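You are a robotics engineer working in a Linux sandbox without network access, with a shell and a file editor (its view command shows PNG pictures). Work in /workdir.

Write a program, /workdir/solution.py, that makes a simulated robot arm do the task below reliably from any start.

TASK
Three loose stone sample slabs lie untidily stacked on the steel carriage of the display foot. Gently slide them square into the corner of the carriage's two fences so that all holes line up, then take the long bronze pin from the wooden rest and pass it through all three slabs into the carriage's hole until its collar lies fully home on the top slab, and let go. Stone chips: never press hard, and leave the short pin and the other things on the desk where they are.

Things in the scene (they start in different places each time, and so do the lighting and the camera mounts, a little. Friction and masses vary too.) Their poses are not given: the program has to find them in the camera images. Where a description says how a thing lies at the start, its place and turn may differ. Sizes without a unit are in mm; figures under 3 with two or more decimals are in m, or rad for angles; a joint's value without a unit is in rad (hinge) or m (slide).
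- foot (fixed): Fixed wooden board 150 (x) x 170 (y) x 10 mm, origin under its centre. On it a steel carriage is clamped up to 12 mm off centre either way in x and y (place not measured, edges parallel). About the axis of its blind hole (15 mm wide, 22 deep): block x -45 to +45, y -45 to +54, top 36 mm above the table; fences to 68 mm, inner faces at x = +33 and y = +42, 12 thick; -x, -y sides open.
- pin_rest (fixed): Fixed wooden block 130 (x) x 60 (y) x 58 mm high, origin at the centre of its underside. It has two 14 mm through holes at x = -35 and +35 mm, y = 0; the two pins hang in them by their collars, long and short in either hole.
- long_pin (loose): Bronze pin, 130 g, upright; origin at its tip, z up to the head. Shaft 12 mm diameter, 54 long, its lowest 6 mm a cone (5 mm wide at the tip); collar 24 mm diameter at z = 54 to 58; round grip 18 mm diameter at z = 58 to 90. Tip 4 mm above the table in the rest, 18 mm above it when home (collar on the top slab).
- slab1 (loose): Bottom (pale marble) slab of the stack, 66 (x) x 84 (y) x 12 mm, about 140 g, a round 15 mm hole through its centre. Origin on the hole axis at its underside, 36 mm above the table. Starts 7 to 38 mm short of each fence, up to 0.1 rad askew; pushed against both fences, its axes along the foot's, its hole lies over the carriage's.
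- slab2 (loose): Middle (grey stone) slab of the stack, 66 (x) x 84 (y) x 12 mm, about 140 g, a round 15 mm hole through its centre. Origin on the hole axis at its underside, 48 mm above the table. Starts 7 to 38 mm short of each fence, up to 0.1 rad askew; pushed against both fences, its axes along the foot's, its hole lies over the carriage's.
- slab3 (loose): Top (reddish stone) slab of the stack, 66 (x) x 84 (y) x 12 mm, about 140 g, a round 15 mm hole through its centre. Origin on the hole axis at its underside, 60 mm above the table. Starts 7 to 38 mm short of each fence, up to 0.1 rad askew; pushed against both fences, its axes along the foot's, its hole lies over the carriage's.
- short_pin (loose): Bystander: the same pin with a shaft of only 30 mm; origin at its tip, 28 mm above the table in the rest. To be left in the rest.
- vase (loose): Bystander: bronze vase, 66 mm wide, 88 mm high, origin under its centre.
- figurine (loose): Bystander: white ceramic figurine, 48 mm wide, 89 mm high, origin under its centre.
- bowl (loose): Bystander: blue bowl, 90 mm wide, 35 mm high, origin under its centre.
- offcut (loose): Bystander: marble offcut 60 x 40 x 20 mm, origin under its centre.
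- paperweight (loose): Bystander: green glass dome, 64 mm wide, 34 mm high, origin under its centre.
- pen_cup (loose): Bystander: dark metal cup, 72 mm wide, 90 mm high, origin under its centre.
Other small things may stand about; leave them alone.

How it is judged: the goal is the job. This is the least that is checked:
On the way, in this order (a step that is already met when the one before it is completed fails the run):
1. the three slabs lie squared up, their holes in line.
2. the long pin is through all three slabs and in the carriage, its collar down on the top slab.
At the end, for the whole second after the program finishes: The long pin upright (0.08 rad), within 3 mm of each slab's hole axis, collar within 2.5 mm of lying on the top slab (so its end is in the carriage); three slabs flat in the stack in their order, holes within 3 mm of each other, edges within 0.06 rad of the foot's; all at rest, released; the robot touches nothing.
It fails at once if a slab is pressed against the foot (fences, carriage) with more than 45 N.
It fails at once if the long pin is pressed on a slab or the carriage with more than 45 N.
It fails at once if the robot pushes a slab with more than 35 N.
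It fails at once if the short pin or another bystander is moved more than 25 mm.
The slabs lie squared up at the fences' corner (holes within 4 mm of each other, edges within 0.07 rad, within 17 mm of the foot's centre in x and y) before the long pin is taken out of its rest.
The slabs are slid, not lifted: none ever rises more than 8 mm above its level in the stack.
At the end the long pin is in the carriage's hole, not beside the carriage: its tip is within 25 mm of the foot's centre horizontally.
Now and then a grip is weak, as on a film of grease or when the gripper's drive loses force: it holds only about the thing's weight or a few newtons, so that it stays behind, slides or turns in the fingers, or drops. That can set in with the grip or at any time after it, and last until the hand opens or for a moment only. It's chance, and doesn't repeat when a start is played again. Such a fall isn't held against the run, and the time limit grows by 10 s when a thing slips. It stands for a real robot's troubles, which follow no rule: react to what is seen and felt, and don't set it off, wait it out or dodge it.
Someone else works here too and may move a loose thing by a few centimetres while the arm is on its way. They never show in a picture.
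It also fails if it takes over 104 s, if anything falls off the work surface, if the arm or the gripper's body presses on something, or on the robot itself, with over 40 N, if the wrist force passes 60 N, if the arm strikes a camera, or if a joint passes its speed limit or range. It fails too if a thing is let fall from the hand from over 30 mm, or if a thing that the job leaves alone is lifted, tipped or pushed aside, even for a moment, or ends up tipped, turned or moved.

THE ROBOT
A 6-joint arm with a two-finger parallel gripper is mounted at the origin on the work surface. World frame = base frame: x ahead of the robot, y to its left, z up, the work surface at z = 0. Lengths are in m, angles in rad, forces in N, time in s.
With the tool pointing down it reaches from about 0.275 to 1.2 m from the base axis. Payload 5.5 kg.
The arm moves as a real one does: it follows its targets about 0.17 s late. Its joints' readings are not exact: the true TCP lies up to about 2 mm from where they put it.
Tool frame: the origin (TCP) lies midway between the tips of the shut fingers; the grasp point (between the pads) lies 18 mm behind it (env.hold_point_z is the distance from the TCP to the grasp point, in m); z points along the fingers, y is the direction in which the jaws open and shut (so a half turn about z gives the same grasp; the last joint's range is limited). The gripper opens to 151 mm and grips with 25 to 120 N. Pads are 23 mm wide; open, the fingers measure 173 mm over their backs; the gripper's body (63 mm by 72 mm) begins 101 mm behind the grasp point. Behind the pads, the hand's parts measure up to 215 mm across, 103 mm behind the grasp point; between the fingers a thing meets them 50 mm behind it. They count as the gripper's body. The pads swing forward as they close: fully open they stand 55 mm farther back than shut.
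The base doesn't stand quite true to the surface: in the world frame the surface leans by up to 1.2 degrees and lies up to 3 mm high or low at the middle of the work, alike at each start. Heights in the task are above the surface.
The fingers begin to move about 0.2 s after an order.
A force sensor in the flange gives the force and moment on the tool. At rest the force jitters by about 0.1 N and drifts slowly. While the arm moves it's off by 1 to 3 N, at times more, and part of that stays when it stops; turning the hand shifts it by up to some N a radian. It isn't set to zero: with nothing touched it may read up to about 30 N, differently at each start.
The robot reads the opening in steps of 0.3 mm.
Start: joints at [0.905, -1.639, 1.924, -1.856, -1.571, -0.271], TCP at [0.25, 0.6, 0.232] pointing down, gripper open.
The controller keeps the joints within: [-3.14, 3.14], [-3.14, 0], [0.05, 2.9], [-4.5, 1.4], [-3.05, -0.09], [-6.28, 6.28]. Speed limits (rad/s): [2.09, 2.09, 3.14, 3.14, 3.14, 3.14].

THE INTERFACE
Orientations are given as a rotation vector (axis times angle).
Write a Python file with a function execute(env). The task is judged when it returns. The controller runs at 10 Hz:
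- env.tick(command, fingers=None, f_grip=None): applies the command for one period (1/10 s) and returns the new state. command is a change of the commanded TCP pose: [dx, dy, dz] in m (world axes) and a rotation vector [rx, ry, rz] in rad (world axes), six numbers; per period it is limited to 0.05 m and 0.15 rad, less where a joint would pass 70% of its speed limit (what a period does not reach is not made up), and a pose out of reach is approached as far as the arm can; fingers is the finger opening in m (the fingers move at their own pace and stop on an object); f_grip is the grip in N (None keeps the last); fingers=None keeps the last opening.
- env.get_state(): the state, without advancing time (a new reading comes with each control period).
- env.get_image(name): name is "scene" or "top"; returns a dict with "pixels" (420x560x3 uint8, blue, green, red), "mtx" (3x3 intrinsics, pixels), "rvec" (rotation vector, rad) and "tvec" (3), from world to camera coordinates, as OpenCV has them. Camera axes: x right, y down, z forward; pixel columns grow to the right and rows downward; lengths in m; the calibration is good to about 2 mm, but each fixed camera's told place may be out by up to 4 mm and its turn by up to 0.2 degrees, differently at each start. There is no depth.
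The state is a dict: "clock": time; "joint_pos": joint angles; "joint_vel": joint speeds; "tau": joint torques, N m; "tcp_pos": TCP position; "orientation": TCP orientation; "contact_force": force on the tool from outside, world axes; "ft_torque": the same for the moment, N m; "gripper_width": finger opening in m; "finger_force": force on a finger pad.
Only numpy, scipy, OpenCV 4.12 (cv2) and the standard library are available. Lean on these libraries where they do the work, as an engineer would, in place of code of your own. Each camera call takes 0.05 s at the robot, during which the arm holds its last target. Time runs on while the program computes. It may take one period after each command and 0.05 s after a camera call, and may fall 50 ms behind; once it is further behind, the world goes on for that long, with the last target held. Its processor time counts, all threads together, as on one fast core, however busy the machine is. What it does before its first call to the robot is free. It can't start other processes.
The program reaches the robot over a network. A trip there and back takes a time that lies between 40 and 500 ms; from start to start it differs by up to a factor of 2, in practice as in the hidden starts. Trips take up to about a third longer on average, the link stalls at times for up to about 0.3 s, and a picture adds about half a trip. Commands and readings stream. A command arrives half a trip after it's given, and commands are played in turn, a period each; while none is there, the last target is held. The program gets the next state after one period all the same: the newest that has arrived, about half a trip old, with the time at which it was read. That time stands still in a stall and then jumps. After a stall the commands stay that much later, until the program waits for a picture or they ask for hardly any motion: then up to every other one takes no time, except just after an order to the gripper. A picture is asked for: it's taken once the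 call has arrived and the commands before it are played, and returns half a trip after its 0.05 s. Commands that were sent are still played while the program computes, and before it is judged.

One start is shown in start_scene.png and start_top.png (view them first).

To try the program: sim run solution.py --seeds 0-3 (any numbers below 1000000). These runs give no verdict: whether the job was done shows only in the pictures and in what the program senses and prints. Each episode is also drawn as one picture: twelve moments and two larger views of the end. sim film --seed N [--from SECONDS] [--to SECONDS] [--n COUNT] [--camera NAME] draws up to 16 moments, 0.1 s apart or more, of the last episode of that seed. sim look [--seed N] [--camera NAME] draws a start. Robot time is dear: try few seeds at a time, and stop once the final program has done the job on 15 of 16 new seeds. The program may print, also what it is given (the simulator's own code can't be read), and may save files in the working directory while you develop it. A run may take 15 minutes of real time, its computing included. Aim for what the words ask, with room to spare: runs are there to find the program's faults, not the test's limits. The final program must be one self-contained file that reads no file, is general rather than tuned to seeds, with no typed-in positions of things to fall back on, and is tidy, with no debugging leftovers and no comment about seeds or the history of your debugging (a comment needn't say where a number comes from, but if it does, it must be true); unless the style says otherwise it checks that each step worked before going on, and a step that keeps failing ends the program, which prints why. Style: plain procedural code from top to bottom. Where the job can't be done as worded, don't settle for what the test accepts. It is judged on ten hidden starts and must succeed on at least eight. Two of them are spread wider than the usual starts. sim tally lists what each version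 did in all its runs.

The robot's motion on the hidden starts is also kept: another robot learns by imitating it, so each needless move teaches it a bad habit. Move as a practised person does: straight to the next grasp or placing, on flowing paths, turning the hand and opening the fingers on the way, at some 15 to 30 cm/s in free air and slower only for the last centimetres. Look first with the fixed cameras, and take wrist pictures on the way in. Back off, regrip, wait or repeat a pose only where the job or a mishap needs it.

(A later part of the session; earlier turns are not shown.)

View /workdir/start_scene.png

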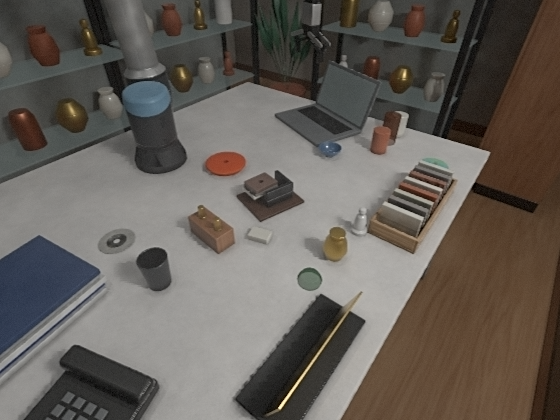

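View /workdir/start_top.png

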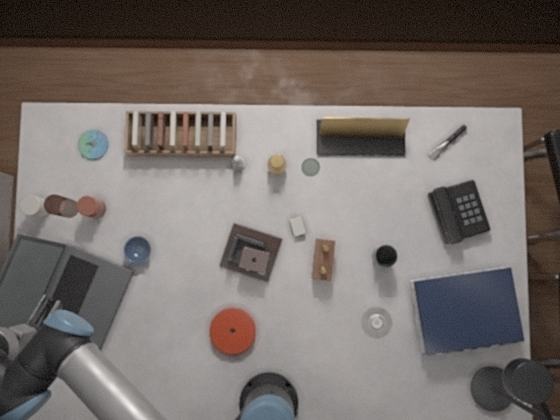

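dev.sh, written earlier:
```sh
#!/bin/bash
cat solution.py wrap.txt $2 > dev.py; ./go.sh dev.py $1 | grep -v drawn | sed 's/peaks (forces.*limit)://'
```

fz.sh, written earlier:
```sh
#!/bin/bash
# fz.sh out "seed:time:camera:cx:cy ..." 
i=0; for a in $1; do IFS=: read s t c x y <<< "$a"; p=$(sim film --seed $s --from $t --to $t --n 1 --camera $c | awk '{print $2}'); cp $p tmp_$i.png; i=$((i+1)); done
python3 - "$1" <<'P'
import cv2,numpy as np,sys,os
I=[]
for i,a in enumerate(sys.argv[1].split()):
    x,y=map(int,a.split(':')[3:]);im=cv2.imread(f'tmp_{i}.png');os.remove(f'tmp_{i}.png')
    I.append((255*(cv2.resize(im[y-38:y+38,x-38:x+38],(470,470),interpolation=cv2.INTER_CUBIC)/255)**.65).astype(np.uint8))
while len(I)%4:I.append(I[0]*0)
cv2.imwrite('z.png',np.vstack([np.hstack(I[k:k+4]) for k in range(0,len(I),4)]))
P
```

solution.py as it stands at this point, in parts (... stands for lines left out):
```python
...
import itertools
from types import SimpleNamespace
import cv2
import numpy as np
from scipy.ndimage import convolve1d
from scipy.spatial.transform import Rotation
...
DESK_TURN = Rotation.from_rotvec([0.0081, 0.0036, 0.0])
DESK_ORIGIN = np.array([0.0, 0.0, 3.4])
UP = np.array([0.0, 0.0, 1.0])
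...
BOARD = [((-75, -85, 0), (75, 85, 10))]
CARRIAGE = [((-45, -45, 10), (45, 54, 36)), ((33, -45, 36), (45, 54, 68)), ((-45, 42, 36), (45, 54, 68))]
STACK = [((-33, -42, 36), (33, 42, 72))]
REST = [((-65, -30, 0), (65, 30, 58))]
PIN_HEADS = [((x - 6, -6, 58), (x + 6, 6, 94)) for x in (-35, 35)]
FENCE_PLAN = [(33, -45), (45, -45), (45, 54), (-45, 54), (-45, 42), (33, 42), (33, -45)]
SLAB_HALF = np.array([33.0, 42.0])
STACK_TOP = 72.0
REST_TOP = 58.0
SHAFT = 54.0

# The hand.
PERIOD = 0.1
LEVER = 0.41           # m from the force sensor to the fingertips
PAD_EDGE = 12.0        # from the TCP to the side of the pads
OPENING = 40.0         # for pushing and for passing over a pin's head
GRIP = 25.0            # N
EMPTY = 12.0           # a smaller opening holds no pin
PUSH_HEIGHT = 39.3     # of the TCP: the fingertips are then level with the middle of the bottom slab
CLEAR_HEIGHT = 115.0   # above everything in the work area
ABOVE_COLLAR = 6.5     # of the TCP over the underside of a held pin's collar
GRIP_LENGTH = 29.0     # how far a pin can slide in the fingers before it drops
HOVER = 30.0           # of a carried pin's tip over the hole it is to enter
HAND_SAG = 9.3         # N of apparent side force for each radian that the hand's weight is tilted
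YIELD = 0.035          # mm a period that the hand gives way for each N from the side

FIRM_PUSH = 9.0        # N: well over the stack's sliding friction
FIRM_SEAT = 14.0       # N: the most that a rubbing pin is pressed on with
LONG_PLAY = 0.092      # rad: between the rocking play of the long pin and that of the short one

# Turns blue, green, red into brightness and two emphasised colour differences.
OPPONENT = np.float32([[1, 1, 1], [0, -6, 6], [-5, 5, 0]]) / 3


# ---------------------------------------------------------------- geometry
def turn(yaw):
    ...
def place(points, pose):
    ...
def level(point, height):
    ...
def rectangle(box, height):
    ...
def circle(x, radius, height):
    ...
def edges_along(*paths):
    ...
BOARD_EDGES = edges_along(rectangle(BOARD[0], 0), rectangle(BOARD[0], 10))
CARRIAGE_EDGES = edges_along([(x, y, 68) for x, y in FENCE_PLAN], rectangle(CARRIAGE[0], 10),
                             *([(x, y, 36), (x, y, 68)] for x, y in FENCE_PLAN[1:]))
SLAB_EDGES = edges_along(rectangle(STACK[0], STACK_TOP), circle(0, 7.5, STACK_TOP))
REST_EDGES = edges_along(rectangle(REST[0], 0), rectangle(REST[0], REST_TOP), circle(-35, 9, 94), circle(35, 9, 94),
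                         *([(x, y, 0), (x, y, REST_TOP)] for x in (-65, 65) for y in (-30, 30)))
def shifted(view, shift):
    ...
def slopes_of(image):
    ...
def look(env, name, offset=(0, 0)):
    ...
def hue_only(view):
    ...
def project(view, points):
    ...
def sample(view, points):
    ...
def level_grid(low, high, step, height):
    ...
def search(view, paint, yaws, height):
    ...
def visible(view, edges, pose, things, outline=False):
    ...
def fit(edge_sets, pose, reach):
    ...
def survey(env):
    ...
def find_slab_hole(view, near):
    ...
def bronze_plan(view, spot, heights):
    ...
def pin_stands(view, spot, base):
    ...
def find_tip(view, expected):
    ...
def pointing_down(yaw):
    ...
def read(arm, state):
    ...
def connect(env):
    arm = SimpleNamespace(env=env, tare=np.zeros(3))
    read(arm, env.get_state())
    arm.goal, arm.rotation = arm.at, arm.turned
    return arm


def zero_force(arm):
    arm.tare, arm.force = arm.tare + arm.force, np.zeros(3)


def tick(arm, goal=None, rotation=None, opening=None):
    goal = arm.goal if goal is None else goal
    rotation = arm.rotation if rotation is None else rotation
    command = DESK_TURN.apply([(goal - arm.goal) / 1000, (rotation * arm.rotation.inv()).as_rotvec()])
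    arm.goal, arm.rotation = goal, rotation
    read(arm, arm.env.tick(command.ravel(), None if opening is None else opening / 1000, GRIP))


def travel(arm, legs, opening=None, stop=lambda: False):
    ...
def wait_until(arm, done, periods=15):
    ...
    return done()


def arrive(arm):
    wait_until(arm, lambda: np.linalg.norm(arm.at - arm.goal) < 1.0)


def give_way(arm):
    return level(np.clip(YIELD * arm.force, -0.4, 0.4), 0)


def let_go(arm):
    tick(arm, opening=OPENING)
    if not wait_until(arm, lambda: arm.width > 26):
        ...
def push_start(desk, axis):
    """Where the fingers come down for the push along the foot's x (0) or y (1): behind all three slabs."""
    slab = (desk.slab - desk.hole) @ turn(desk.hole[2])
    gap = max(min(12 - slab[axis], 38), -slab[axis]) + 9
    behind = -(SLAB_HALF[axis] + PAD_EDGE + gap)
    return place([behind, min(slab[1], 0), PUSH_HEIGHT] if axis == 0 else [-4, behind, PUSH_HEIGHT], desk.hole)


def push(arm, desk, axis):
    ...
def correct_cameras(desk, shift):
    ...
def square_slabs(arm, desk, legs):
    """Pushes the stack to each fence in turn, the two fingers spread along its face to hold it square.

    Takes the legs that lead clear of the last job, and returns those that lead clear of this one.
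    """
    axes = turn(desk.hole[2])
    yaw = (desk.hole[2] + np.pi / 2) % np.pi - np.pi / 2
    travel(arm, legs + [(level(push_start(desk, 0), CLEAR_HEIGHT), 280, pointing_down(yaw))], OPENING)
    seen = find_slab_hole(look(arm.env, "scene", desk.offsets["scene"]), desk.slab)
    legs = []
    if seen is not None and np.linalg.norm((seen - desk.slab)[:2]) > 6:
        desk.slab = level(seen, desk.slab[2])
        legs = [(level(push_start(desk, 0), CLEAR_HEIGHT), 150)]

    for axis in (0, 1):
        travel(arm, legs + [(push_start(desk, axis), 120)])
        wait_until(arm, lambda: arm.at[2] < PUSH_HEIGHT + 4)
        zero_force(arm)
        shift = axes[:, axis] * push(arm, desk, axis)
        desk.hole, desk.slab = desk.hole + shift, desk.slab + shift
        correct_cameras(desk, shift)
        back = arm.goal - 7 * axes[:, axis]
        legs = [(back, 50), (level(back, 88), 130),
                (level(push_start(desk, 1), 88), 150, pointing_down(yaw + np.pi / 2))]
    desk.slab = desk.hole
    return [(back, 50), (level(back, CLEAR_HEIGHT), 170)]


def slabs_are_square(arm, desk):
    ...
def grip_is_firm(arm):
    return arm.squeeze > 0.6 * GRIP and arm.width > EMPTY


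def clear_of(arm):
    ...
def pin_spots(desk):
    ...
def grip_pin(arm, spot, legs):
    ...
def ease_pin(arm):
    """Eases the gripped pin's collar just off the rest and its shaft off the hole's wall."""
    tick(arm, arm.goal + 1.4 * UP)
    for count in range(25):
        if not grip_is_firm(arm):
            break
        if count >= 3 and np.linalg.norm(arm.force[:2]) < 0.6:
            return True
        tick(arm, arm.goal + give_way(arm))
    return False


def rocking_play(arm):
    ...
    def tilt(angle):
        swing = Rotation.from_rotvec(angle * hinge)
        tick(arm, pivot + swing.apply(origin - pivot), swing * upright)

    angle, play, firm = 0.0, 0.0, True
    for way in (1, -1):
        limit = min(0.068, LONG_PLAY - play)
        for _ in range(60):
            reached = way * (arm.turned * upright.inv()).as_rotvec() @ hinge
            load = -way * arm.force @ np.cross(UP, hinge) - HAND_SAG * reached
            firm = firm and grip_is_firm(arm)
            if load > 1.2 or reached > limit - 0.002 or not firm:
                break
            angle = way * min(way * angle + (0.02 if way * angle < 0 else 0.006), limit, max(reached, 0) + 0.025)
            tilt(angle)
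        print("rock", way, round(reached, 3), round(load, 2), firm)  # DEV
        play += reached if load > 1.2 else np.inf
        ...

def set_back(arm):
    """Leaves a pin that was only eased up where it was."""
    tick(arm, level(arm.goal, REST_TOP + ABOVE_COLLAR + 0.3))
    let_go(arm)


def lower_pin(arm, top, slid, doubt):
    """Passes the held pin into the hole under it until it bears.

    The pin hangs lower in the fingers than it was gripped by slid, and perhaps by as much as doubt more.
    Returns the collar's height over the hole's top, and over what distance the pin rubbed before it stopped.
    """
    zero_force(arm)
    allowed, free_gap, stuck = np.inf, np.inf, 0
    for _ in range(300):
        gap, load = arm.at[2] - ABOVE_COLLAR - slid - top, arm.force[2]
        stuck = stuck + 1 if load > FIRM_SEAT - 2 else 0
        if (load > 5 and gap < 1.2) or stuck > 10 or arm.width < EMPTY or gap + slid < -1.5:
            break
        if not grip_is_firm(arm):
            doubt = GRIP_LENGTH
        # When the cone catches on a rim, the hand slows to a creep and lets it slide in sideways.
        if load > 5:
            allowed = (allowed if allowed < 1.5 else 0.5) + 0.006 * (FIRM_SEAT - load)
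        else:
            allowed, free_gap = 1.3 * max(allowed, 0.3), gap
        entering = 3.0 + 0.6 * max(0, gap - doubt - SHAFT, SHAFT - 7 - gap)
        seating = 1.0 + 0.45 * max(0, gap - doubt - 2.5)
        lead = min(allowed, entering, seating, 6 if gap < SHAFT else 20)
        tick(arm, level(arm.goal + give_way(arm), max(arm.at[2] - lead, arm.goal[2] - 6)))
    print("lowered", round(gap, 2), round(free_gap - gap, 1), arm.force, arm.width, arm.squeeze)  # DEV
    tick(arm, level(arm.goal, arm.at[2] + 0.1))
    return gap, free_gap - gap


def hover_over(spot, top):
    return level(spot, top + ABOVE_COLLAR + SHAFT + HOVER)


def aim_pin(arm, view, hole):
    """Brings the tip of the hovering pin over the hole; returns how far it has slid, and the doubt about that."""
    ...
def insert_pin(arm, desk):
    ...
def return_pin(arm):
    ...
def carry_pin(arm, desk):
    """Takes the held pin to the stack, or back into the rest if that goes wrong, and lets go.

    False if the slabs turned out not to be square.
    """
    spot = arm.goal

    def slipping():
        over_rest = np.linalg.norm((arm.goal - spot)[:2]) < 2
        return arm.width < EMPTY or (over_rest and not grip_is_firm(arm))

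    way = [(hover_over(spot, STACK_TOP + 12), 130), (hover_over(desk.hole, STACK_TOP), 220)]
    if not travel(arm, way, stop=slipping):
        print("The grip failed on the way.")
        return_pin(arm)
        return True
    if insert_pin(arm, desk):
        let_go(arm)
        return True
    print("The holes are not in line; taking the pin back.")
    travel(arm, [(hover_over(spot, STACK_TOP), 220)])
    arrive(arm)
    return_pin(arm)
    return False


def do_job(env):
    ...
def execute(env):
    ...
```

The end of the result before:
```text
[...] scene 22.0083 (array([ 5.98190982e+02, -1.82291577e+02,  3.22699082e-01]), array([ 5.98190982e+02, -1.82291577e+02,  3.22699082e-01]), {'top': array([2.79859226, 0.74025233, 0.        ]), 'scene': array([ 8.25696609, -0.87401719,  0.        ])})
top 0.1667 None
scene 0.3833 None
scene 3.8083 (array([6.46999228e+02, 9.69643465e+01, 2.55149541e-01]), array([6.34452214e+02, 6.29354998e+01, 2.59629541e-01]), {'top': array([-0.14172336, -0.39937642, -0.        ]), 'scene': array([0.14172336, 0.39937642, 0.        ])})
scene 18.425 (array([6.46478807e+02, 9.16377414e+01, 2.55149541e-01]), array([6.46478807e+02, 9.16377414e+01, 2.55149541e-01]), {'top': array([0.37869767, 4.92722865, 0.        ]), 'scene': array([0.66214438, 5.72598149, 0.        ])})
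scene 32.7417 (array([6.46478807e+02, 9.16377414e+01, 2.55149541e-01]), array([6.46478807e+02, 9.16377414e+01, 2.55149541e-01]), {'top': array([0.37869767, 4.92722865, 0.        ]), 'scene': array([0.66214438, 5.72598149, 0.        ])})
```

```bash
cd /workdir && python3 - <<'P'
import pickle
from solution import *
class E:
    def __init__(s,im):s.im=im
    def get_image(s,n):return s.im
for s in (8,14):
    L,I=pickle.load(open(f'data/run{s}.pkl','rb'))
    for k in (0,1):
        print(s,I[k][0],project(look(E(I[k][1]),'x'),level(I[2][3]['hole'],60))*600/560)
P
```

```text
8 top [342.399  230.4842]
8 scene [264.26172 256.479  ]
14 top [252.84369 207.3858 ]
14 scene [330.95404 204.81941]
```

```bash
cd /workdir && ./fz.sh "8:0:top:342:232 8:23:top:342:232 8:11.5:scene:264:256 8:19:scene:264:256 14:0:top:253:209 14:21:top:253:209 14:11.5:scene:331:205 14:16.3:scene:331:205"
```

View /workdir/z.png

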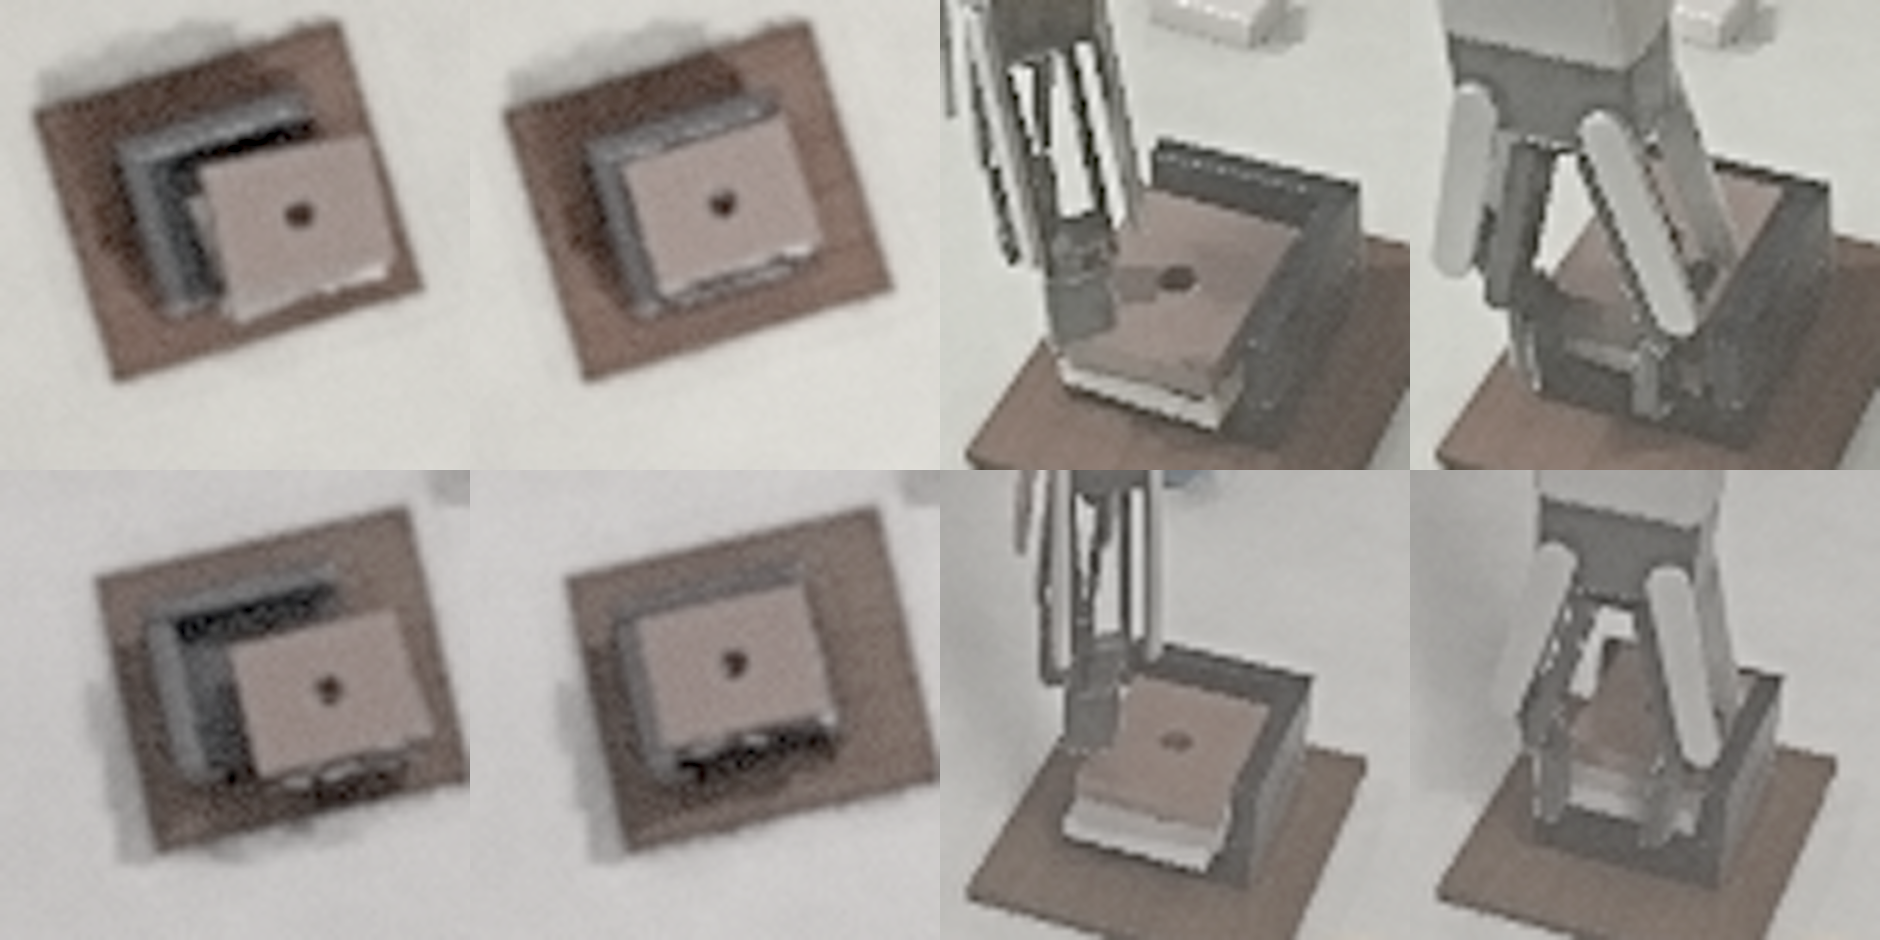

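```bash
cd /workdir && cat > fa.py <<'P'
import sys,subprocess,cv2,numpy as np
O=[]
for a in sys.argv[1:]:
    s,ts,c,x,y=a.split(':');x,y=int(x),int(y);ims=[]
    for t in ts.split(','):
        p=subprocess.run(f'sim film --seed {s} --from {t} --to {t} --n 1 --camera {c}',shell=True,capture_output=True,text=True).stdout.split()[1]
        ims.append(cv2.imread(p).astype(np.float32))
    im=np.mean(ims,0)[y-30:y+30,x-30:x+30]
    O.append((255*np.clip(cv2.resize(im,(620,620),interpolation=cv2.INTER_LANCZOS4)/220,0,1)**.7).astype(np.uint8))
while len(O)%3:O.append(O[0]*0)
cv2.imwrite('z.png',np.vstack([np.hstack(O[k:k+3]) for k in range(0,len(O),3)]))
P
python3 fa.py 14:0,0.2,0.4:scene:331:210 14:12.0,12.1:scene:331:210 14:20,21,22,23:scene:331:210 14:9.8,9.9,10.0:scene:326:205 14:16.1,16.2,16.3:scene:331:210 14:49:scene:331:210
```

View /workdir/z.png

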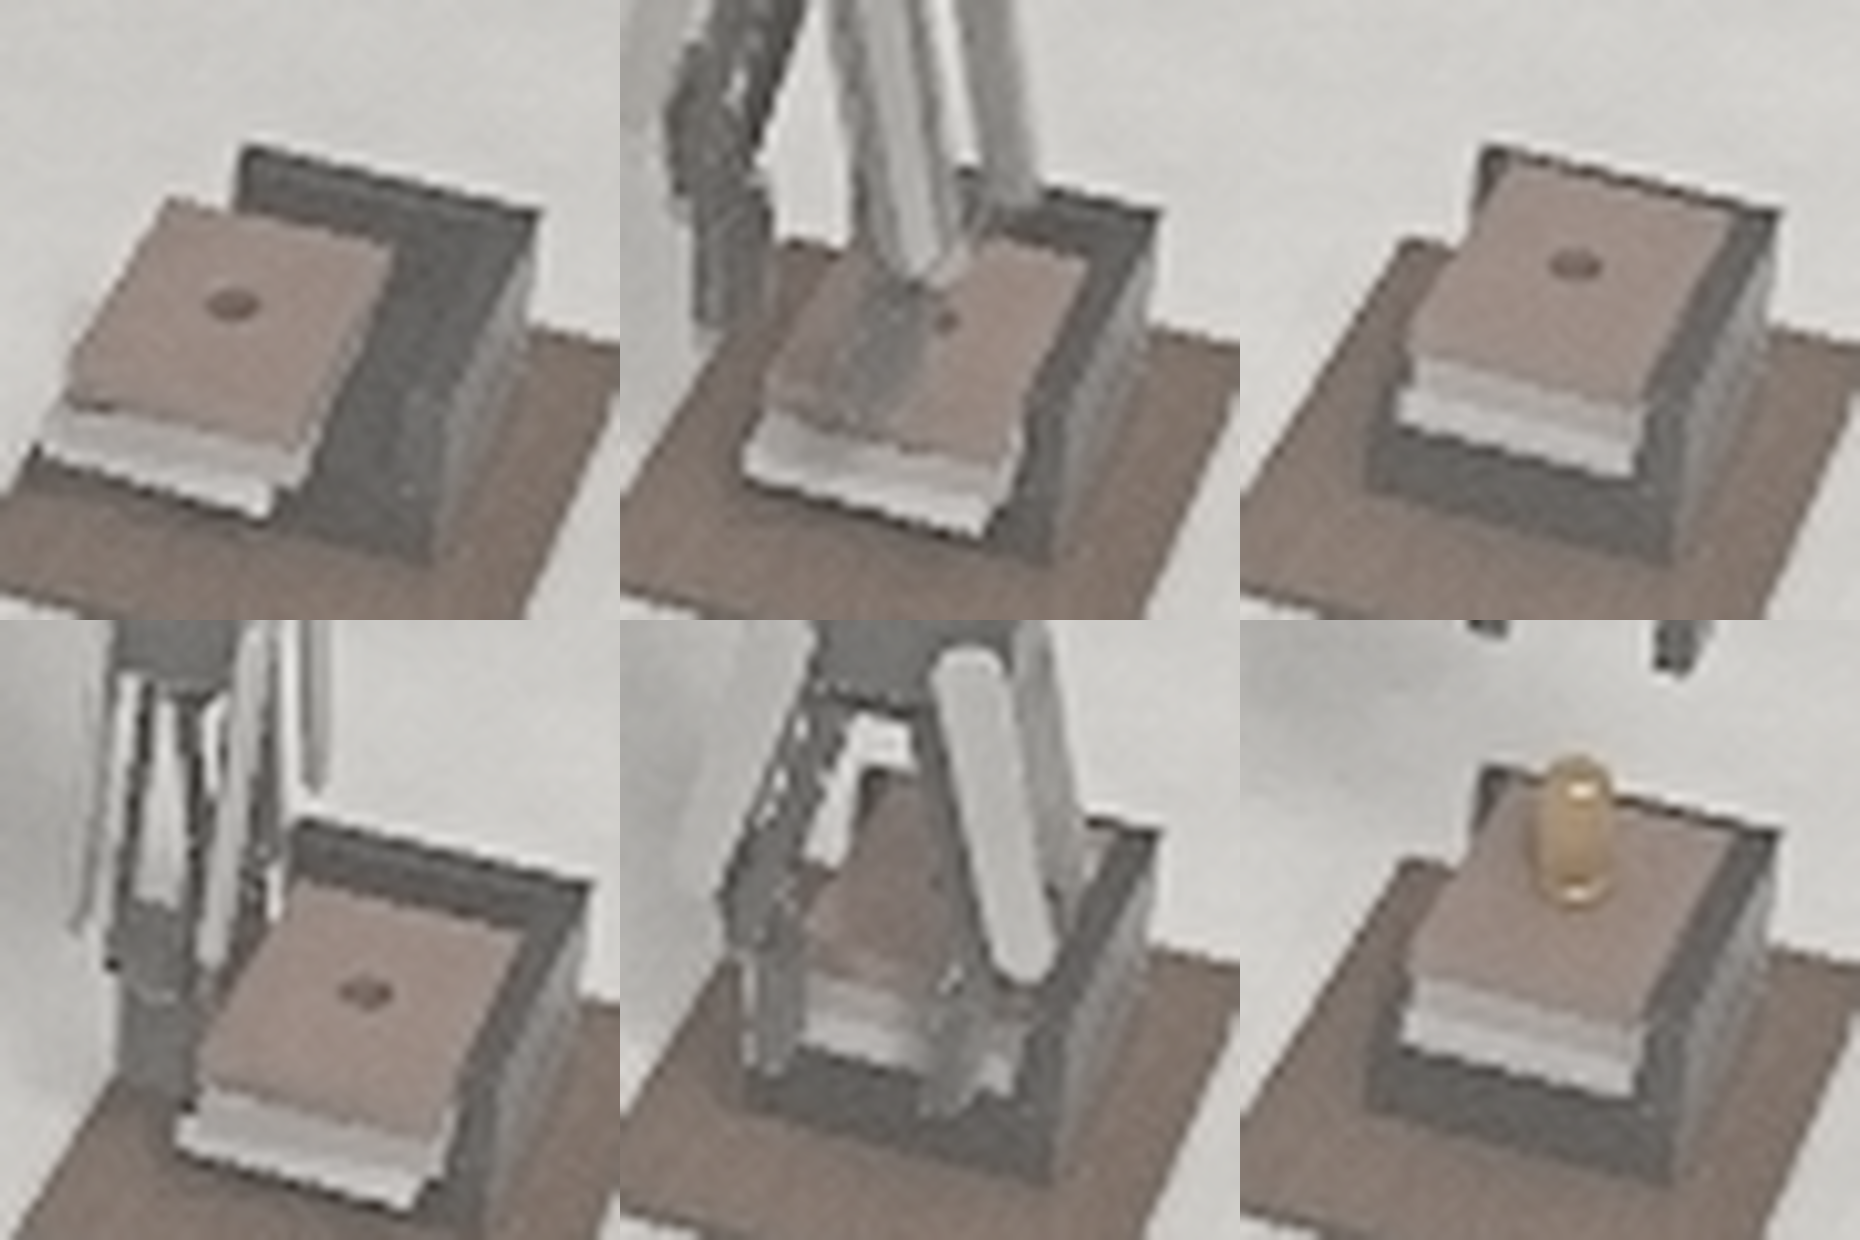

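```bash
cd /workdir && cat > ins.py <<'P'
import pickle,sys,numpy as np
from solution import turn
for s in sys.argv[1:]:
    L,I=pickle.load(open(f'data/run{s}.pkl','rb'))
    if I[-1][3] is None: continue
    hole=I[-1][3]['hole'];T=turn(hole[2])
    R=[(78.5+54-a[2],f@T,(a-hole)@T,t) for tag,t,g,a,f,w,ff,M,st in L if tag=='lower_pin' and np.linalg.norm((a-hole)[:2])<10]
    if not R: continue
    d=np.array([r[0] for r in R]);print('seed',s,'dur',round(R[-1][3]-R[0][3],1),'yaw',round(hole[2],2))
    idx=[np.argmax(d>k) for k in (0,7,13,19,25,31,37,43,49,52)]
    print('  F ',' | '.join('%4.1f %4.1f %4.1f'%tuple(R[i][1]) for i in idx))
    print('  at',' | '.join('%4.1f %4.1f     '%tuple(R[i][2][:2]) for i in idx))
P
python3 ins.py 1 2 3 4 5 6 7 9 10 11 12 13 14 15
```

```text
seed 1 dur 6.1 yaw 0.31
  F  -0.1 -0.4  0.8 | -0.1 -0.5  0.3 | -0.1 -0.4  0.8 |  0.1 -0.1  0.7 |  0.2 -0.1  0.6 |  0.2  0.0  1.4 |  0.2  0.1  0.3 |  0.4  0.2  0.9 |  0.3  0.2  0.1 |  0.1  0.1  0.5
  at -0.2 -0.1      | -0.2 -0.3      | -0.2 -0.3      | -0.2 -0.3      | -0.2 -0.4      | -0.1 -0.4      | -0.1 -0.4      | -0.1 -0.3      | -0.0 -0.3      |  0.0 -0.3     
seed 3 dur 6.5 yaw 0.18
  F  -0.2  0.5 -0.2 |  1.3 -0.2 -0.1 |  1.1 -0.2  1.3 |  0.9 -0.1 -0.0 |  0.7 -0.0  0.3 |  1.8 -1.0  1.3 |  2.0 -1.0  1.4 |  1.4 -0.8  1.5 |  0.5 -0.5  0.5 |  0.3 -0.2  0.4
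  at -0.1  0.2      |  0.1  0.2      |  0.4  0.1      |  0.5  0.1      |  0.5  0.1      |  0.8 -0.0      |  1.0 -0.1      |  1.1 -0.2      |  1.3 -0.3      |  1.4 -0.3     
seed 4 dur 6.4 yaw 0.28
  F   0.2  0.4  0.4 |  0.2  0.4  0.9 |  0.2  0.3  0.8 |  0.2  0.4  0.1 |  0.3  0.5  0.1 |  0.2  0.4  0.2 |  0.2  0.4 -0.3 |  0.3  0.4  0.2 |  0.3  0.4 -0.2 |  0.2  0.1 -0.1
  at -0.0  0.2      |  0.1  0.4      |  0.2  0.4      |  0.2  0.5      |  0.2  0.5      |  0.2  0.5      |  0.2  0.6      |  0.3  0.6      |  0.3  0.7      |  0.5  0.8     
seed 5 dur 6.3 yaw -0.15
  F  -0.0  0.0  0.2 |  0.1 -0.0  0.3 | -0.0  0.1  0.8 |  0.1  0.1  0.8 |  0.1  0.1  0.8 |  0.2  0.1  0.4 |  0.2  0.1  0.8 |  0.1  0.1  0.8 |  0.1  0.1  0.3 | -0.1 -0.1  0.9
  at -0.1 -0.0      | -0.1  0.0      | -0.1  0.0      | -0.0  0.0      | -0.0  0.0      | -0.0  0.1      |  0.0  0.1      | -0.0  0.1      |  0.0  0.0      | -0.0  0.1     
seed 6 dur 6.2 yaw -0.09
  F   0.0  0.0 -0.4 | -0.0  0.0 -0.5 | -0.0  0.0 -0.3 | -0.0  0.0 -0.7 | -0.0  0.0 -0.2 |  0.0 -0.0  0.1 |  0.0  0.0 -0.2 |  0.1  0.0 -0.2 | -0.1  0.0 -0.5 | -0.1  0.1 -0.8
  at -0.1  0.1      | -0.1  0.1      | -0.1  0.1      | -0.1  0.1      | -0.2  0.1      | -0.1  0.1      | -0.1  0.1      | -0.1  0.1      | -0.1  0.1      | -0.1  0.2     
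seed 7 dur 6.7 yaw -0.19
  F  -0.0  0.0  0.6 | -0.0 -0.0  0.4 | -0.0 -0.0  0.9 | -0.1 -0.0  0.7 |  0.0 -0.0  1.1 | -0.0 -0.0  0.6 | -0.0  0.0  0.5 | -0.0 -0.1  0.5 | -0.0 -0.0  0.5 |  0.0 -0.1  0.4
  at -0.2 -0.0      | -0.1 -0.0      | -0.1 -0.1      | -0.1 -0.0      | -0.2 -0.0      | -0.2 -0.1      | -0.2 -0.1      | -0.1 -0.0      | -0.2 -0.0      | -0.2 -0.1     
seed 9 dur 5.7 yaw 0.19
  F  -0.1 -0.1  0.2 | -0.1 -0.1  0.3 | -0.0 -0.0  0.2 | -0.0 -0.1 -0.4 | -0.0 -0.1  0.2 | -0.1 -0.1 -0.4 | -0.0 -0.1  0.1 | -0.0 -0.1  0.2 | -0.1 -0.1 -0.2 | -0.1 -0.1  0.5
  at -0.1  0.1      | -0.1  0.0      | -0.0 -0.1      | -0.1 -0.0      | -0.1 -0.0      | -0.1 -0.0      | -0.1 -0.0      | -0.1 -0.0      | -0.1 -0.1      | -0.2 -0.1     
seed 10 dur 7.4 yaw -0.31
  F   0.1 -0.0  0.7 |  0.0 -0.0  0.9 |  0.0  0.0  1.7 | -0.0  0.0  0.5 |  0.1 -0.0  1.6 | -0.0 -0.0  1.0 |  0.0 -0.1  1.3 |  0.0 -0.0  1.2 |  0.1 -0.1  1.7 | -0.0 -0.0  0.7
  at -0.1  0.1      | -0.1  0.1      | -0.0  0.0      | -0.1  0.1      | -0.1  0.0      | -0.1  0.0      | -0.0  0.0      | -0.1  0.0      | -0.1  0.0      | -0.1 -0.0     
seed 11 dur 6.3 yaw -0.33
  F   0.0  0.1  0.5 |  0.0  0.1  0.5 |  0.0  0.1  0.1 | -0.0  0.1 -0.4 |  0.0  0.0  0.0 |  0.0  0.1  0.5 | -0.0  0.1 -0.2 |  0.0  0.0  0.4 | -0.0  0.1  0.7 |  0.0  0.1  0.5
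  at -0.1  0.1      | -0.1  0.1      | -0.1  0.1      | -0.0  0.1      | -0.1  0.0      | -0.0  0.1      | -0.1  0.1      | -0.1  0.1      | -0.1  0.1      | -0.1  0.1     
seed 12 dur 6.8 yaw -0.22
  F   0.1 -0.1 -0.7 | -0.5  1.4  0.2 | -0.8  1.3  1.1 | -0.2  1.3  0.6 | -0.1  1.1  0.9 | -0.0  0.8 -0.3 |  0.1  0.7 -0.1 |  0.0  0.5 -0.6 | -0.0  0.3  0.1 |  0.0  0.2 -0.4
  at -0.1 -0.1      | -0.0  0.1      | -0.3  0.3      | -0.3  0.5      | -0.4  0.7      | -0.4  0.8      | -0.4  1.0      | -0.4  1.0      | -0.4  1.1      | -0.4  1.2     
seed 13 dur 6.7 yaw -0.17
  F   0.0 -0.1  0.5 | -0.0 -0.1  0.9 |  0.0 -0.1  0.4 |  0.0 -0.1  0.0 |  0.0 -0.0 -0.3 |  0.0 -0.0  0.1 |  0.0 -0.1  0.1 |  0.0 -0.1  0.6 |  0.0 -0.1  0.5 | -0.0 -0.1  0.6
  at -0.1 -0.1      | -0.0 -0.1      | -0.1 -0.1      | -0.1 -0.1      | -0.1 -0.1      | -0.0 -0.1      | -0.0 -0.1      | -0.1 -0.1      | -0.1 -0.2      | -0.1 -0.2     
seed 14 dur 13.5 yaw 0.26
  F  -0.1 -0.0  0.7 |  2.2 -1.6  2.4 |  1.8 -1.3  2.6 |  2.1 -1.3  2.2 |  2.0 -1.3  2.2 | -0.8 -1.8  6.4 | -0.7 -1.0  4.7 | -0.6 -0.4  9.0 | -0.1  0.0  8.6 | -0.0  0.1  8.3
  at -0.2 -0.1      |  0.3 -0.3      |  0.7 -0.7      |  1.0 -0.8      |  1.3 -1.0      |  1.5 -1.3      |  1.2 -1.7      |  1.5 -2.0      |  1.5 -2.1      |  1.6 -2.1     
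seed 15 dur 6.5 yaw -0.32
  F  -0.0  0.0 -0.2 | -0.0  0.0  0.3 | -0.0  0.1 -0.1 | -0.0  0.1  0.9 | -0.1  0.1 -0.1 | -0.1  0.1 -0.3 | -0.1  0.1  0.3 |  0.6  0.7  0.6 |  0.5  0.7  1.4 |  0.2  0.4  0.7
  at -0.1  0.1      | -0.2  0.1      | -0.1  0.1      | -0.2  0.1      | -0.2  0.1      | -0.2  0.1      | -0.2  0.1      | -0.1  0.2      | -0.0  0.2      |  0.1  0.4
```

```bash
cd /workdir && cat > rk.py <<'P'
import pickle,numpy as np,sys
from scipy.spatial.transform import Rotation as R
for seed in sys.argv[1:]:
    L,I=pickle.load(open(f'data/run{seed}.pkl','rb'))
    n=0;prev=None
    for tag,t,g,a,f,w,ff,M,s in L:
        if tag=='tilt':
            if prev!='tilt':
                n+=1;M0=M
                if n<=2:print('\ns',seed,n,end=': ')
            if n<=2:
                h=M0[:,0];ang=R.from_matrix(M@M0.T).as_rotvec()@h
                print(f"{ang*1000:.0f}:{-f@np.cross([0,0,1],h)-9.3*ang:.1f}".replace('-0.0','0').replace('0.0','0'),end=' ')
        prev=tag
P
python3 rk.py 1 3 4 5 6 7 9 10 11 13
```

```text

s 1 1: 0:0 1:-0.1 4:0 8:0 14:0 20:0 26:0.3 32:1.3 37:2.4 41:2.7 37:1.2 26:0 13:0 -0:-0.1 -11:-0.1 -18:-0.1 -23:-0.1 -28:-0.9 -33:-1.7 -39:-2.8 -42:-3.1 -38:-1.4 
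s 3 1: 0:-0.3 0:-0.3 3:-0.4 8:-0.4 13:0 19:0.6 24:1.2 30:1.8 36:2.4 41:2.3 38:1.6 28:0.4 15:-0.2 1:-0.4 -9:-0.4 -17:-0.4 -22:-0.3 -27:-0.3 -32:-0.3 -38:-0.3 -44:-0.3 -50:-0.3 -55:-0.3 -61:-0.3 -64:-0.3 -65:-0.3 -64:-0.4 -55:-0.4 
s 3 2: 0:-0.2 0:-0.3 3:-0.3 8:0 13:1.1 18:2.1 24:3.1 29:3.3 26:2.1 16:0.4 4:-0.4 -6:-0.3 -14:-0.3 -20:-0.3 -26:-0.3 -32:-0.3 -38:-0.3 -43:-0.6 -49:-1.2 -55:-1.7 -60:-1.4 -54:-0.7 
s 4 1: 0:0 0:-0.1 3:-0.1 7:-0.1 12:-0.1 19:-0.1 24:-0.1 31:-0.1 37:0 43:0.6 48:1.4 54:2.0 59:2.0 56:1.3 47:0.4 33:0.1 19:0 5:-0.1 -6:0 -14:-1.4 -20:-2.4 -24:-3.0 -23:-2.5 
s 5 1: 0:0 1:0 4:-0.1 8:0.6 14:1.8 19:2.7 23:2.5 16:0.7 3:-0.1 -8:-0.1 -16:-0.1 -22:-0.1 -27:0 -33:0 -39:0 -44:-0.5 -50:-1.1 -56:-1.5 -62:-1.4 -63:-0.9 -51:-0.2 
s 6 1: 0:0.1 1:0 4:0 9:0.1 14:0 20:0.1 26:0 32:0 38:0 44:0 50:0 56:0 62:0 65:0 67:0 68:0.2 65:0.2 50:0.1 
s 6 2: 0:0 1:-0.1 4:-0.1 9:0 14:0 20:0 26:0 32:0.9 38:1.8 44:2.7 46:2.3 39:0.5 24:0 8:-0.2 -4:-0.2 -13:0 -19:-0.2 -25:-1.1 -31:-2.1 -36:-3.0 -39:-2.4 -32:-1.0 
s 7 1: 0:0 0:-0.1 3:-0.1 7:-0.1 13:-0.1 18:-0.1 24:-0.1 30:0 36:0.3 42:0.9 48:1.4 54:2.0 59:1.9 54:1.1 41:0.2 24:0 6:-0.2 -9:-0.1 -18:-0.1 -22:0 -26:0 -32:0 -37:0 -41:0 -43:0 -43:0 -43:-0.2 -35:-0.1 
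s 7 2: 0:0 0:-0.1 3:-0.1 7:-0.1 13:-0.1 18:0.6 24:1.6 30:2.5 35:3.0 30:1.3 17:0 1:-0.1 -13:-0.2 -20:-0.1 -23:0 -27:0 -32:-0.3 -37:-1.0 -43:-2.1 -49:-3.1 -53:-3.5 -46:-1.5 
s 9 1: 0:0 1:0 5:0 10:0 15:0 21:0 27:0 33:0 39:0 45:0.9 51:1.8 57:2.5 58:2.2 49:0.5 33:0 15:0.1 -2:-0.1 -13:-1.4 -20:-2.4 -22:-2.6 -17:-1.4 
s 10 1: 0:-0.1 1:-0.1 4:0 9:-0.1 14:-0.1 20:-0.1 26:-0.1 32:0 38:0 44:-0.1 50:-0.1 56:0 62:0 65:0 67:0 68:-0.1 65:0.2 50:0 
s 10 2: 0:0 1:-0.1 4:-0.1 9:0 14:0 20:0 26:-0.1 32:0 38:0 44:0.7 50:1.7 56:2.5 59:2.0 51:0.5 36:0 18:0 0:-0.1 -12:-1.1 -19:-2.2 -23:-3.1 -25:-3.0 -21:-1.8 
s 11 1: 0:0 1:-0.1 3:0 8:0 13:0 19:0 25:0 31:0 37:0 43:0 49:0 55:0 61:0 65:0 67:0 68:0 66:0.2 53:0.1 
s 11 2: 0:0 0:-0.1 3:-0.1 8:0 13:0 19:0 25:-0.1 31:0 37:0.1 43:1.0 49:1.9 55:2.8 59:2.7 53:1.0 39:0 21:0 3:0 -10:-0.1 -18:-1.3 -22:-2.1 -25:-2.3 -22:-1.3 
s 13 1: 0:0 1:-0.1 4:0 9:-0.1 14:0 20:0 26:0 32:0.5 38:1.4 43:2.4 47:2.4 40:0.6 25:0 9:-0.1 -3:-0.1 -12:0 -19:-0.3 -24:-1.2 -30:-2.2 -35:-3.2 -39:-3.1 -33:-1.5
```

```bash
cd /workdir && python3 - <<'P'
s=open('solution.py').read()
a=s.index("def lower_pin"); b=s.index("def hover_over")
s=s[:a]+'''def lower_pin(arm, top, slid, doubt):
    """Passes the held pin into the hole under it until it bears.

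    The pin hangs lower in the fingers than it was gripped by slid, and perhaps by as much as doubt more.
    Returns the collar's height over the hole's top, and over what distance the pin rubbed before it stopped.
    """
    zero_force(arm)
    allowed, rubbing = 20.0, []
    for _ in range(300):
        gap, load = arm.at[2] - ABOVE_COLLAR - slid - top, arm.force[2]
        rubbing = rubbing + [gap] if load > 5 else []
        stalled = load > 20 or (len(rubbing) > 8 and rubbing[-6] - gap < 0.2)
        if (rubbing and gap < 1.2) or stalled or arm.width < EMPTY or gap + slid < -1.5:
            break
        if not grip_is_firm(arm):
            doubt = GRIP_LENGTH
        # When the cone meets a rim, the hand slows and follows it sideways, or the pin would tilt and bind.
        aside = np.linalg.norm(arm.force[:2])
        allowed = 1.0 if rubbing else min(1.3 * allowed, 1.5 if aside > 1 else 20)
        entering = 3.0 + 0.6 * max(0, gap - doubt - SHAFT, SHAFT - 7 - gap)
        seating = 1.0 + 0.45 * max(0, gap - doubt - 2.5)
        lead = min(allowed, entering, seating, 6 if gap < SHAFT else 20)
        height = np.clip(arm.at[2] - lead, arm.goal[2] - 6, np.inf if rubbing else arm.goal[2])
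        tick(arm, level(arm.goal + give_way(arm, 0.13 * max(0, 1 - 0.4 / max(aside, 0.4))), height))
    print("lowered", round(gap, 2), rubbing[:1], arm.force, arm.width, arm.squeeze)  # DEV
    tick(arm, level(arm.goal, arm.at[2] + 0.1))
    return gap, max(rubbing, default=gap) - gap


'''+s[b:]
s=s.replace('''def give_way(arm):
    return level(np.clip(YIELD * arm.force, -0.4, 0.4), 0)''','''def give_way(arm, softness):
    """A step along the side force, of softness mm for each N beyond the sensor's own error."""
    size = max(np.linalg.norm(arm.force[:2]), 0.3)
    return level(arm.force, 0) / size * min(softness * (size - 0.3), 0.4)''')
s=s.replace("give_way(arm, 0.13 * max(0, 1 - 0.4 / max(aside, 0.4)))","give_way(arm, 0.13)")
s=s.replace("tick(arm, arm.goal + give_way(arm))","tick(arm, arm.goal + give_way(arm, 0.045))")
s=s.replace("YIELD = 0.035          # mm a period that the hand gives way for each N from the side\n","")
s=s.replace("FIRM_SEAT = 14.0       # N: the most that a rubbing pin is pressed on with\n","")
s=s.replace("GRIP = 25.0            # N","FIRM_GRIP = 40.0       # N: for rocking a pin\nLIGHT_GRIP = 25.0      # N: for inserting it, so that it slips before it presses hard")
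s=s.replace("opening / 1000, GRIP))","opening / 1000, arm.grip))")
s=s.replace("SimpleNamespace(env=env, tare","SimpleNamespace(env=env, grip=FIRM_GRIP, tare")
s=s.replace("arm.squeeze > 0.6 * GRIP","arm.squeeze > 0.6 * arm.grip")
s=s.replace("    zero_force(arm)\n    tick(arm, opening=EMPTY - 4)","    zero_force(arm)\n    arm.grip = FIRM_GRIP\n    tick(arm, opening=EMPTY - 4)")
s=s.replace("    spot = arm.goal\n","    spot, arm.grip = arm.goal, LIGHT_GRIP\n")
s=s.replace("if load > 1.2 or","if load > 0.75 or").replace("reached if load > 1.2","reached if load > 0.75")
s=s.replace("LONG_PLAY = 0.092","LONG_PLAY = 0.085")
s=s.replace("else [-4, behind","else [-2, behind")
s=s.replace("PUSH_HEIGHT = 39.3     # of the TCP: the fingertips are then level with the middle of the bottom slab","PUSH_HEIGHT = 38.3     # of the TCP: the fingertips then reach past the middle of the bottom slab")
open('solution.py','w').write(s)
P
./dev.sh 8,14,16,17; python3 ins.py 8 14 16 17
```

```text
seed 8: ran (45.39 s, 0.4 s of it while the program computed)
   {'wrist_N': 18.82, 'joint_speed': 0.41}
  printed:
    hole score 0.25 [ 1. -2.]
    push 0 5.6 [-10.55  -0.7    2.66] [-0.49  1.01] 17
    push 1 -1.5 [ -0.58 -10.63  -1.95] [-2.35  0.  ] 26
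    hole score 0.37 [-2. -3.]
    centred [ 0.72 -0.01 65.9 ]
    rock 1 0.026 1.08 True
    rock -1 0.058 -0.02 True
    That is the short pin.
    centred [ 0.83 -0.02 65.9 ]
    rock 1 0.014 1.27 True
    rock -1 0.05 1.28 True
    hole score 0.35 [-2. -3.]
    tip 0.14196083 -2 -3.0
    miss 1.5
    lowered 10.56 [np.float64(10.96153863062186)] [ 1.32  0.33 10.78] 15.456 41.83290603874411
    moved [-0.2  -0.55 88.84]
    stands 0.13043518 0.029849395
    The slabs are pinned.
seed 14: ran (59.73 s, 0.41 s of it while the program computed)
   {'wrist_N': 19.47, 'joint_speed': 0.43}
  printed:
    hole score 0.17 [ 0. -2.]
    push 0 1.5 [-9.86  0.6   2.51] [0.24 1.03] 33
    push 1 5.3 [ -0.41 -12.7    0.64] [-0.4  0. ] 7
    hole score 0.17 [ 1. -2.]
    centred [ 1.78 -0.08 65.9 ]
    rock 1 0.038 0.84 True
    rock -1 0.046 -0.04 True
    That is the short pin.
    centred [ 1.86 -0.09 65.9 ]
    rock 1 0.025 1.33 True
    rock -1 0.035 1.13 True
    hole score 0.16 [ 1. -2.]
    tip 0.10538015 -3 -1.0
    miss -2.9
    lowered 6.86 [np.float64(9.597848749340457)] [-0.29  0.15 11.45] 15.456 42.290055857492916
    The pin bore on something early; drawing it out to look.
    hole score 0.17 [ 1. -2.]
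    tip 0.098080486 -3 0.0
    miss -3.0
    lowered 1.15 [np.float64(8.33403887412338)] [0.26 0.19 7.64] 15.456 42.01932016450883
    moved [ 0.72 -1.93 79.49]
    stands 0.105962425 0.0031517867
    The slabs are pinned.
seed 16: ran (36.83 s, 0.4 s of it while the program computed)
   {'wrist_N': 25.25, 'joint_speed': 0.42}
  printed:
    hole score 0.33 [ 0. -2.]
    push 0 0.3 [-12.08  -1.46   3.24] [-0.26  1.09] 9
    push 1 -2.6 [ -0.39 -12.29  -0.37] [-0.7  0. ] 14
    hole score 0.34 [ 0. -1.]
    centred [-0.08  0.01 65.9 ]
    rock 1 0.039 1.2 True
    rock -1 0.02 0.94 True
    hole score 0.32 [-1. -1.]
    tip 0.1543698 2 1.0
    miss 3.4
    lowered -1.5 [] [-0.27 -0.03  4.02] 16.284 27.85957690270152
    moved [-0.52 -4.68 77.  ]
    stands 0.15823019 0.010600766
    The slabs are pinned.
seed 17: ran (43.97 s, 0.41 s of it while the program computed)
   {'wrist_N': 23.56, 'joint_speed': 0.42}
  printed:
    hole score 0.48 [0. 0.]
    push 0 -1.5 [-11.55  -0.94   3.07] [-0.1   0.83] 8
    push 1 1.3 [ -0.57 -12.17  -0.37] [-0.74  0.  ] 15
    hole score 0.51 [0. 1.]
    centred [-0.04 -0.02 65.9 ]
    rock 1 0.045 1.1 True
    rock -1 0.039 0.06 True
    That is the short pin.
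    centred [-0.02 -0.01 65.9 ]
    rock 1 0.027 1.72 True
    rock -1 0.039 1.58 True
    hole score 0.55 [-1.  1.]
    tip 0.1383741 2 1.0
    miss 1.8
    lowered 0.28 [np.float64(0.2786888482083185)] [-2.18  1.46  9.21] 15.456 41.1140457636256
    moved [-0.29 -0.06 78.99]
    stands 0.1423104 0.01251394
    The slabs are pinned.
4 run

seed 8 dur 6.0 yaw 0.32
  F  -0.0  0.1  0.0 | -0.3 -1.7  1.5 | -0.0 -0.1  0.2 | -0.0 -0.1  0.4 | -0.0 -0.1  0.3 | -0.0 -0.1  0.5 | -0.0 -0.0  0.6 |  2.3  0.9  8.4 | -0.1  0.1 -0.2 | -0.1  0.1 -0.2
  at -0.1  0.1      | -0.1 -0.4      | -0.3 -1.2      | -0.3 -1.2      | -0.3 -1.2      | -0.3 -1.2      | -0.3 -1.1      |  0.5 -1.7      | -0.1  0.1      | -0.1  0.1     
seed 14 dur 23.4 yaw 0.26
  F  -0.2 -0.1  1.1 |  1.6 -1.6  2.3 | -0.0 -0.1  0.5 |  0.1 -0.2  0.9 |  0.1 -0.2  1.1 | -1.8 -1.5  3.6 |  1.2 -0.2  2.3 | -1.6  0.8 10.9 | -0.0  0.0  7.6 |  0.3  0.1  7.1
  at -0.2  0.0      |  0.4 -0.5      |  1.1 -1.3      |  1.1 -1.3      |  1.2 -1.3      |  1.2 -1.5      |  0.6 -2.4      |  1.3 -2.6      |  1.3 -2.2      |  1.3 -2.2     
seed 16 dur 6.8 yaw 0.1
  F  -0.0  0.0 -0.2 | -0.1  0.2 -0.3 | -0.2  0.2 -0.3 | -0.2  0.2  0.2 | -0.3  0.2 -0.7 | -0.3  0.3  0.2 | -0.2  0.2  0.4 | -0.3  0.4  0.2 | -0.2  0.4  0.4 | -1.0  0.6  3.7
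  at -0.1 -5.1      | -0.1 -5.1      | -0.1 -5.2      | -0.1 -5.1      | -0.1 -5.2      | -0.1 -5.1      | -0.1 -5.1      | -0.1 -5.1      | -0.2 -5.0      | -0.1 -5.0     
seed 17 dur 5.9 yaw -0.11
  F   0.1  0.1 -0.1 | -0.2 -0.2  0.7 | -0.4 -0.2  1.0 | -0.4 -0.2  1.1 | -0.1 -0.1  1.1 | -0.1 -0.2  0.5 | -0.2 -0.1  0.4 | -0.1 -0.1  0.5 | -0.0 -0.1  1.2 | -0.0 -0.0  0.5
  at -0.1  0.1      | -0.1  0.1      | -0.1  0.0      | -0.2 -0.0      | -0.3 -0.1      | -0.3 -0.0      | -0.3 -0.0      | -0.3 -0.1      | -0.3 -0.1      | -0.3 -0.0
```

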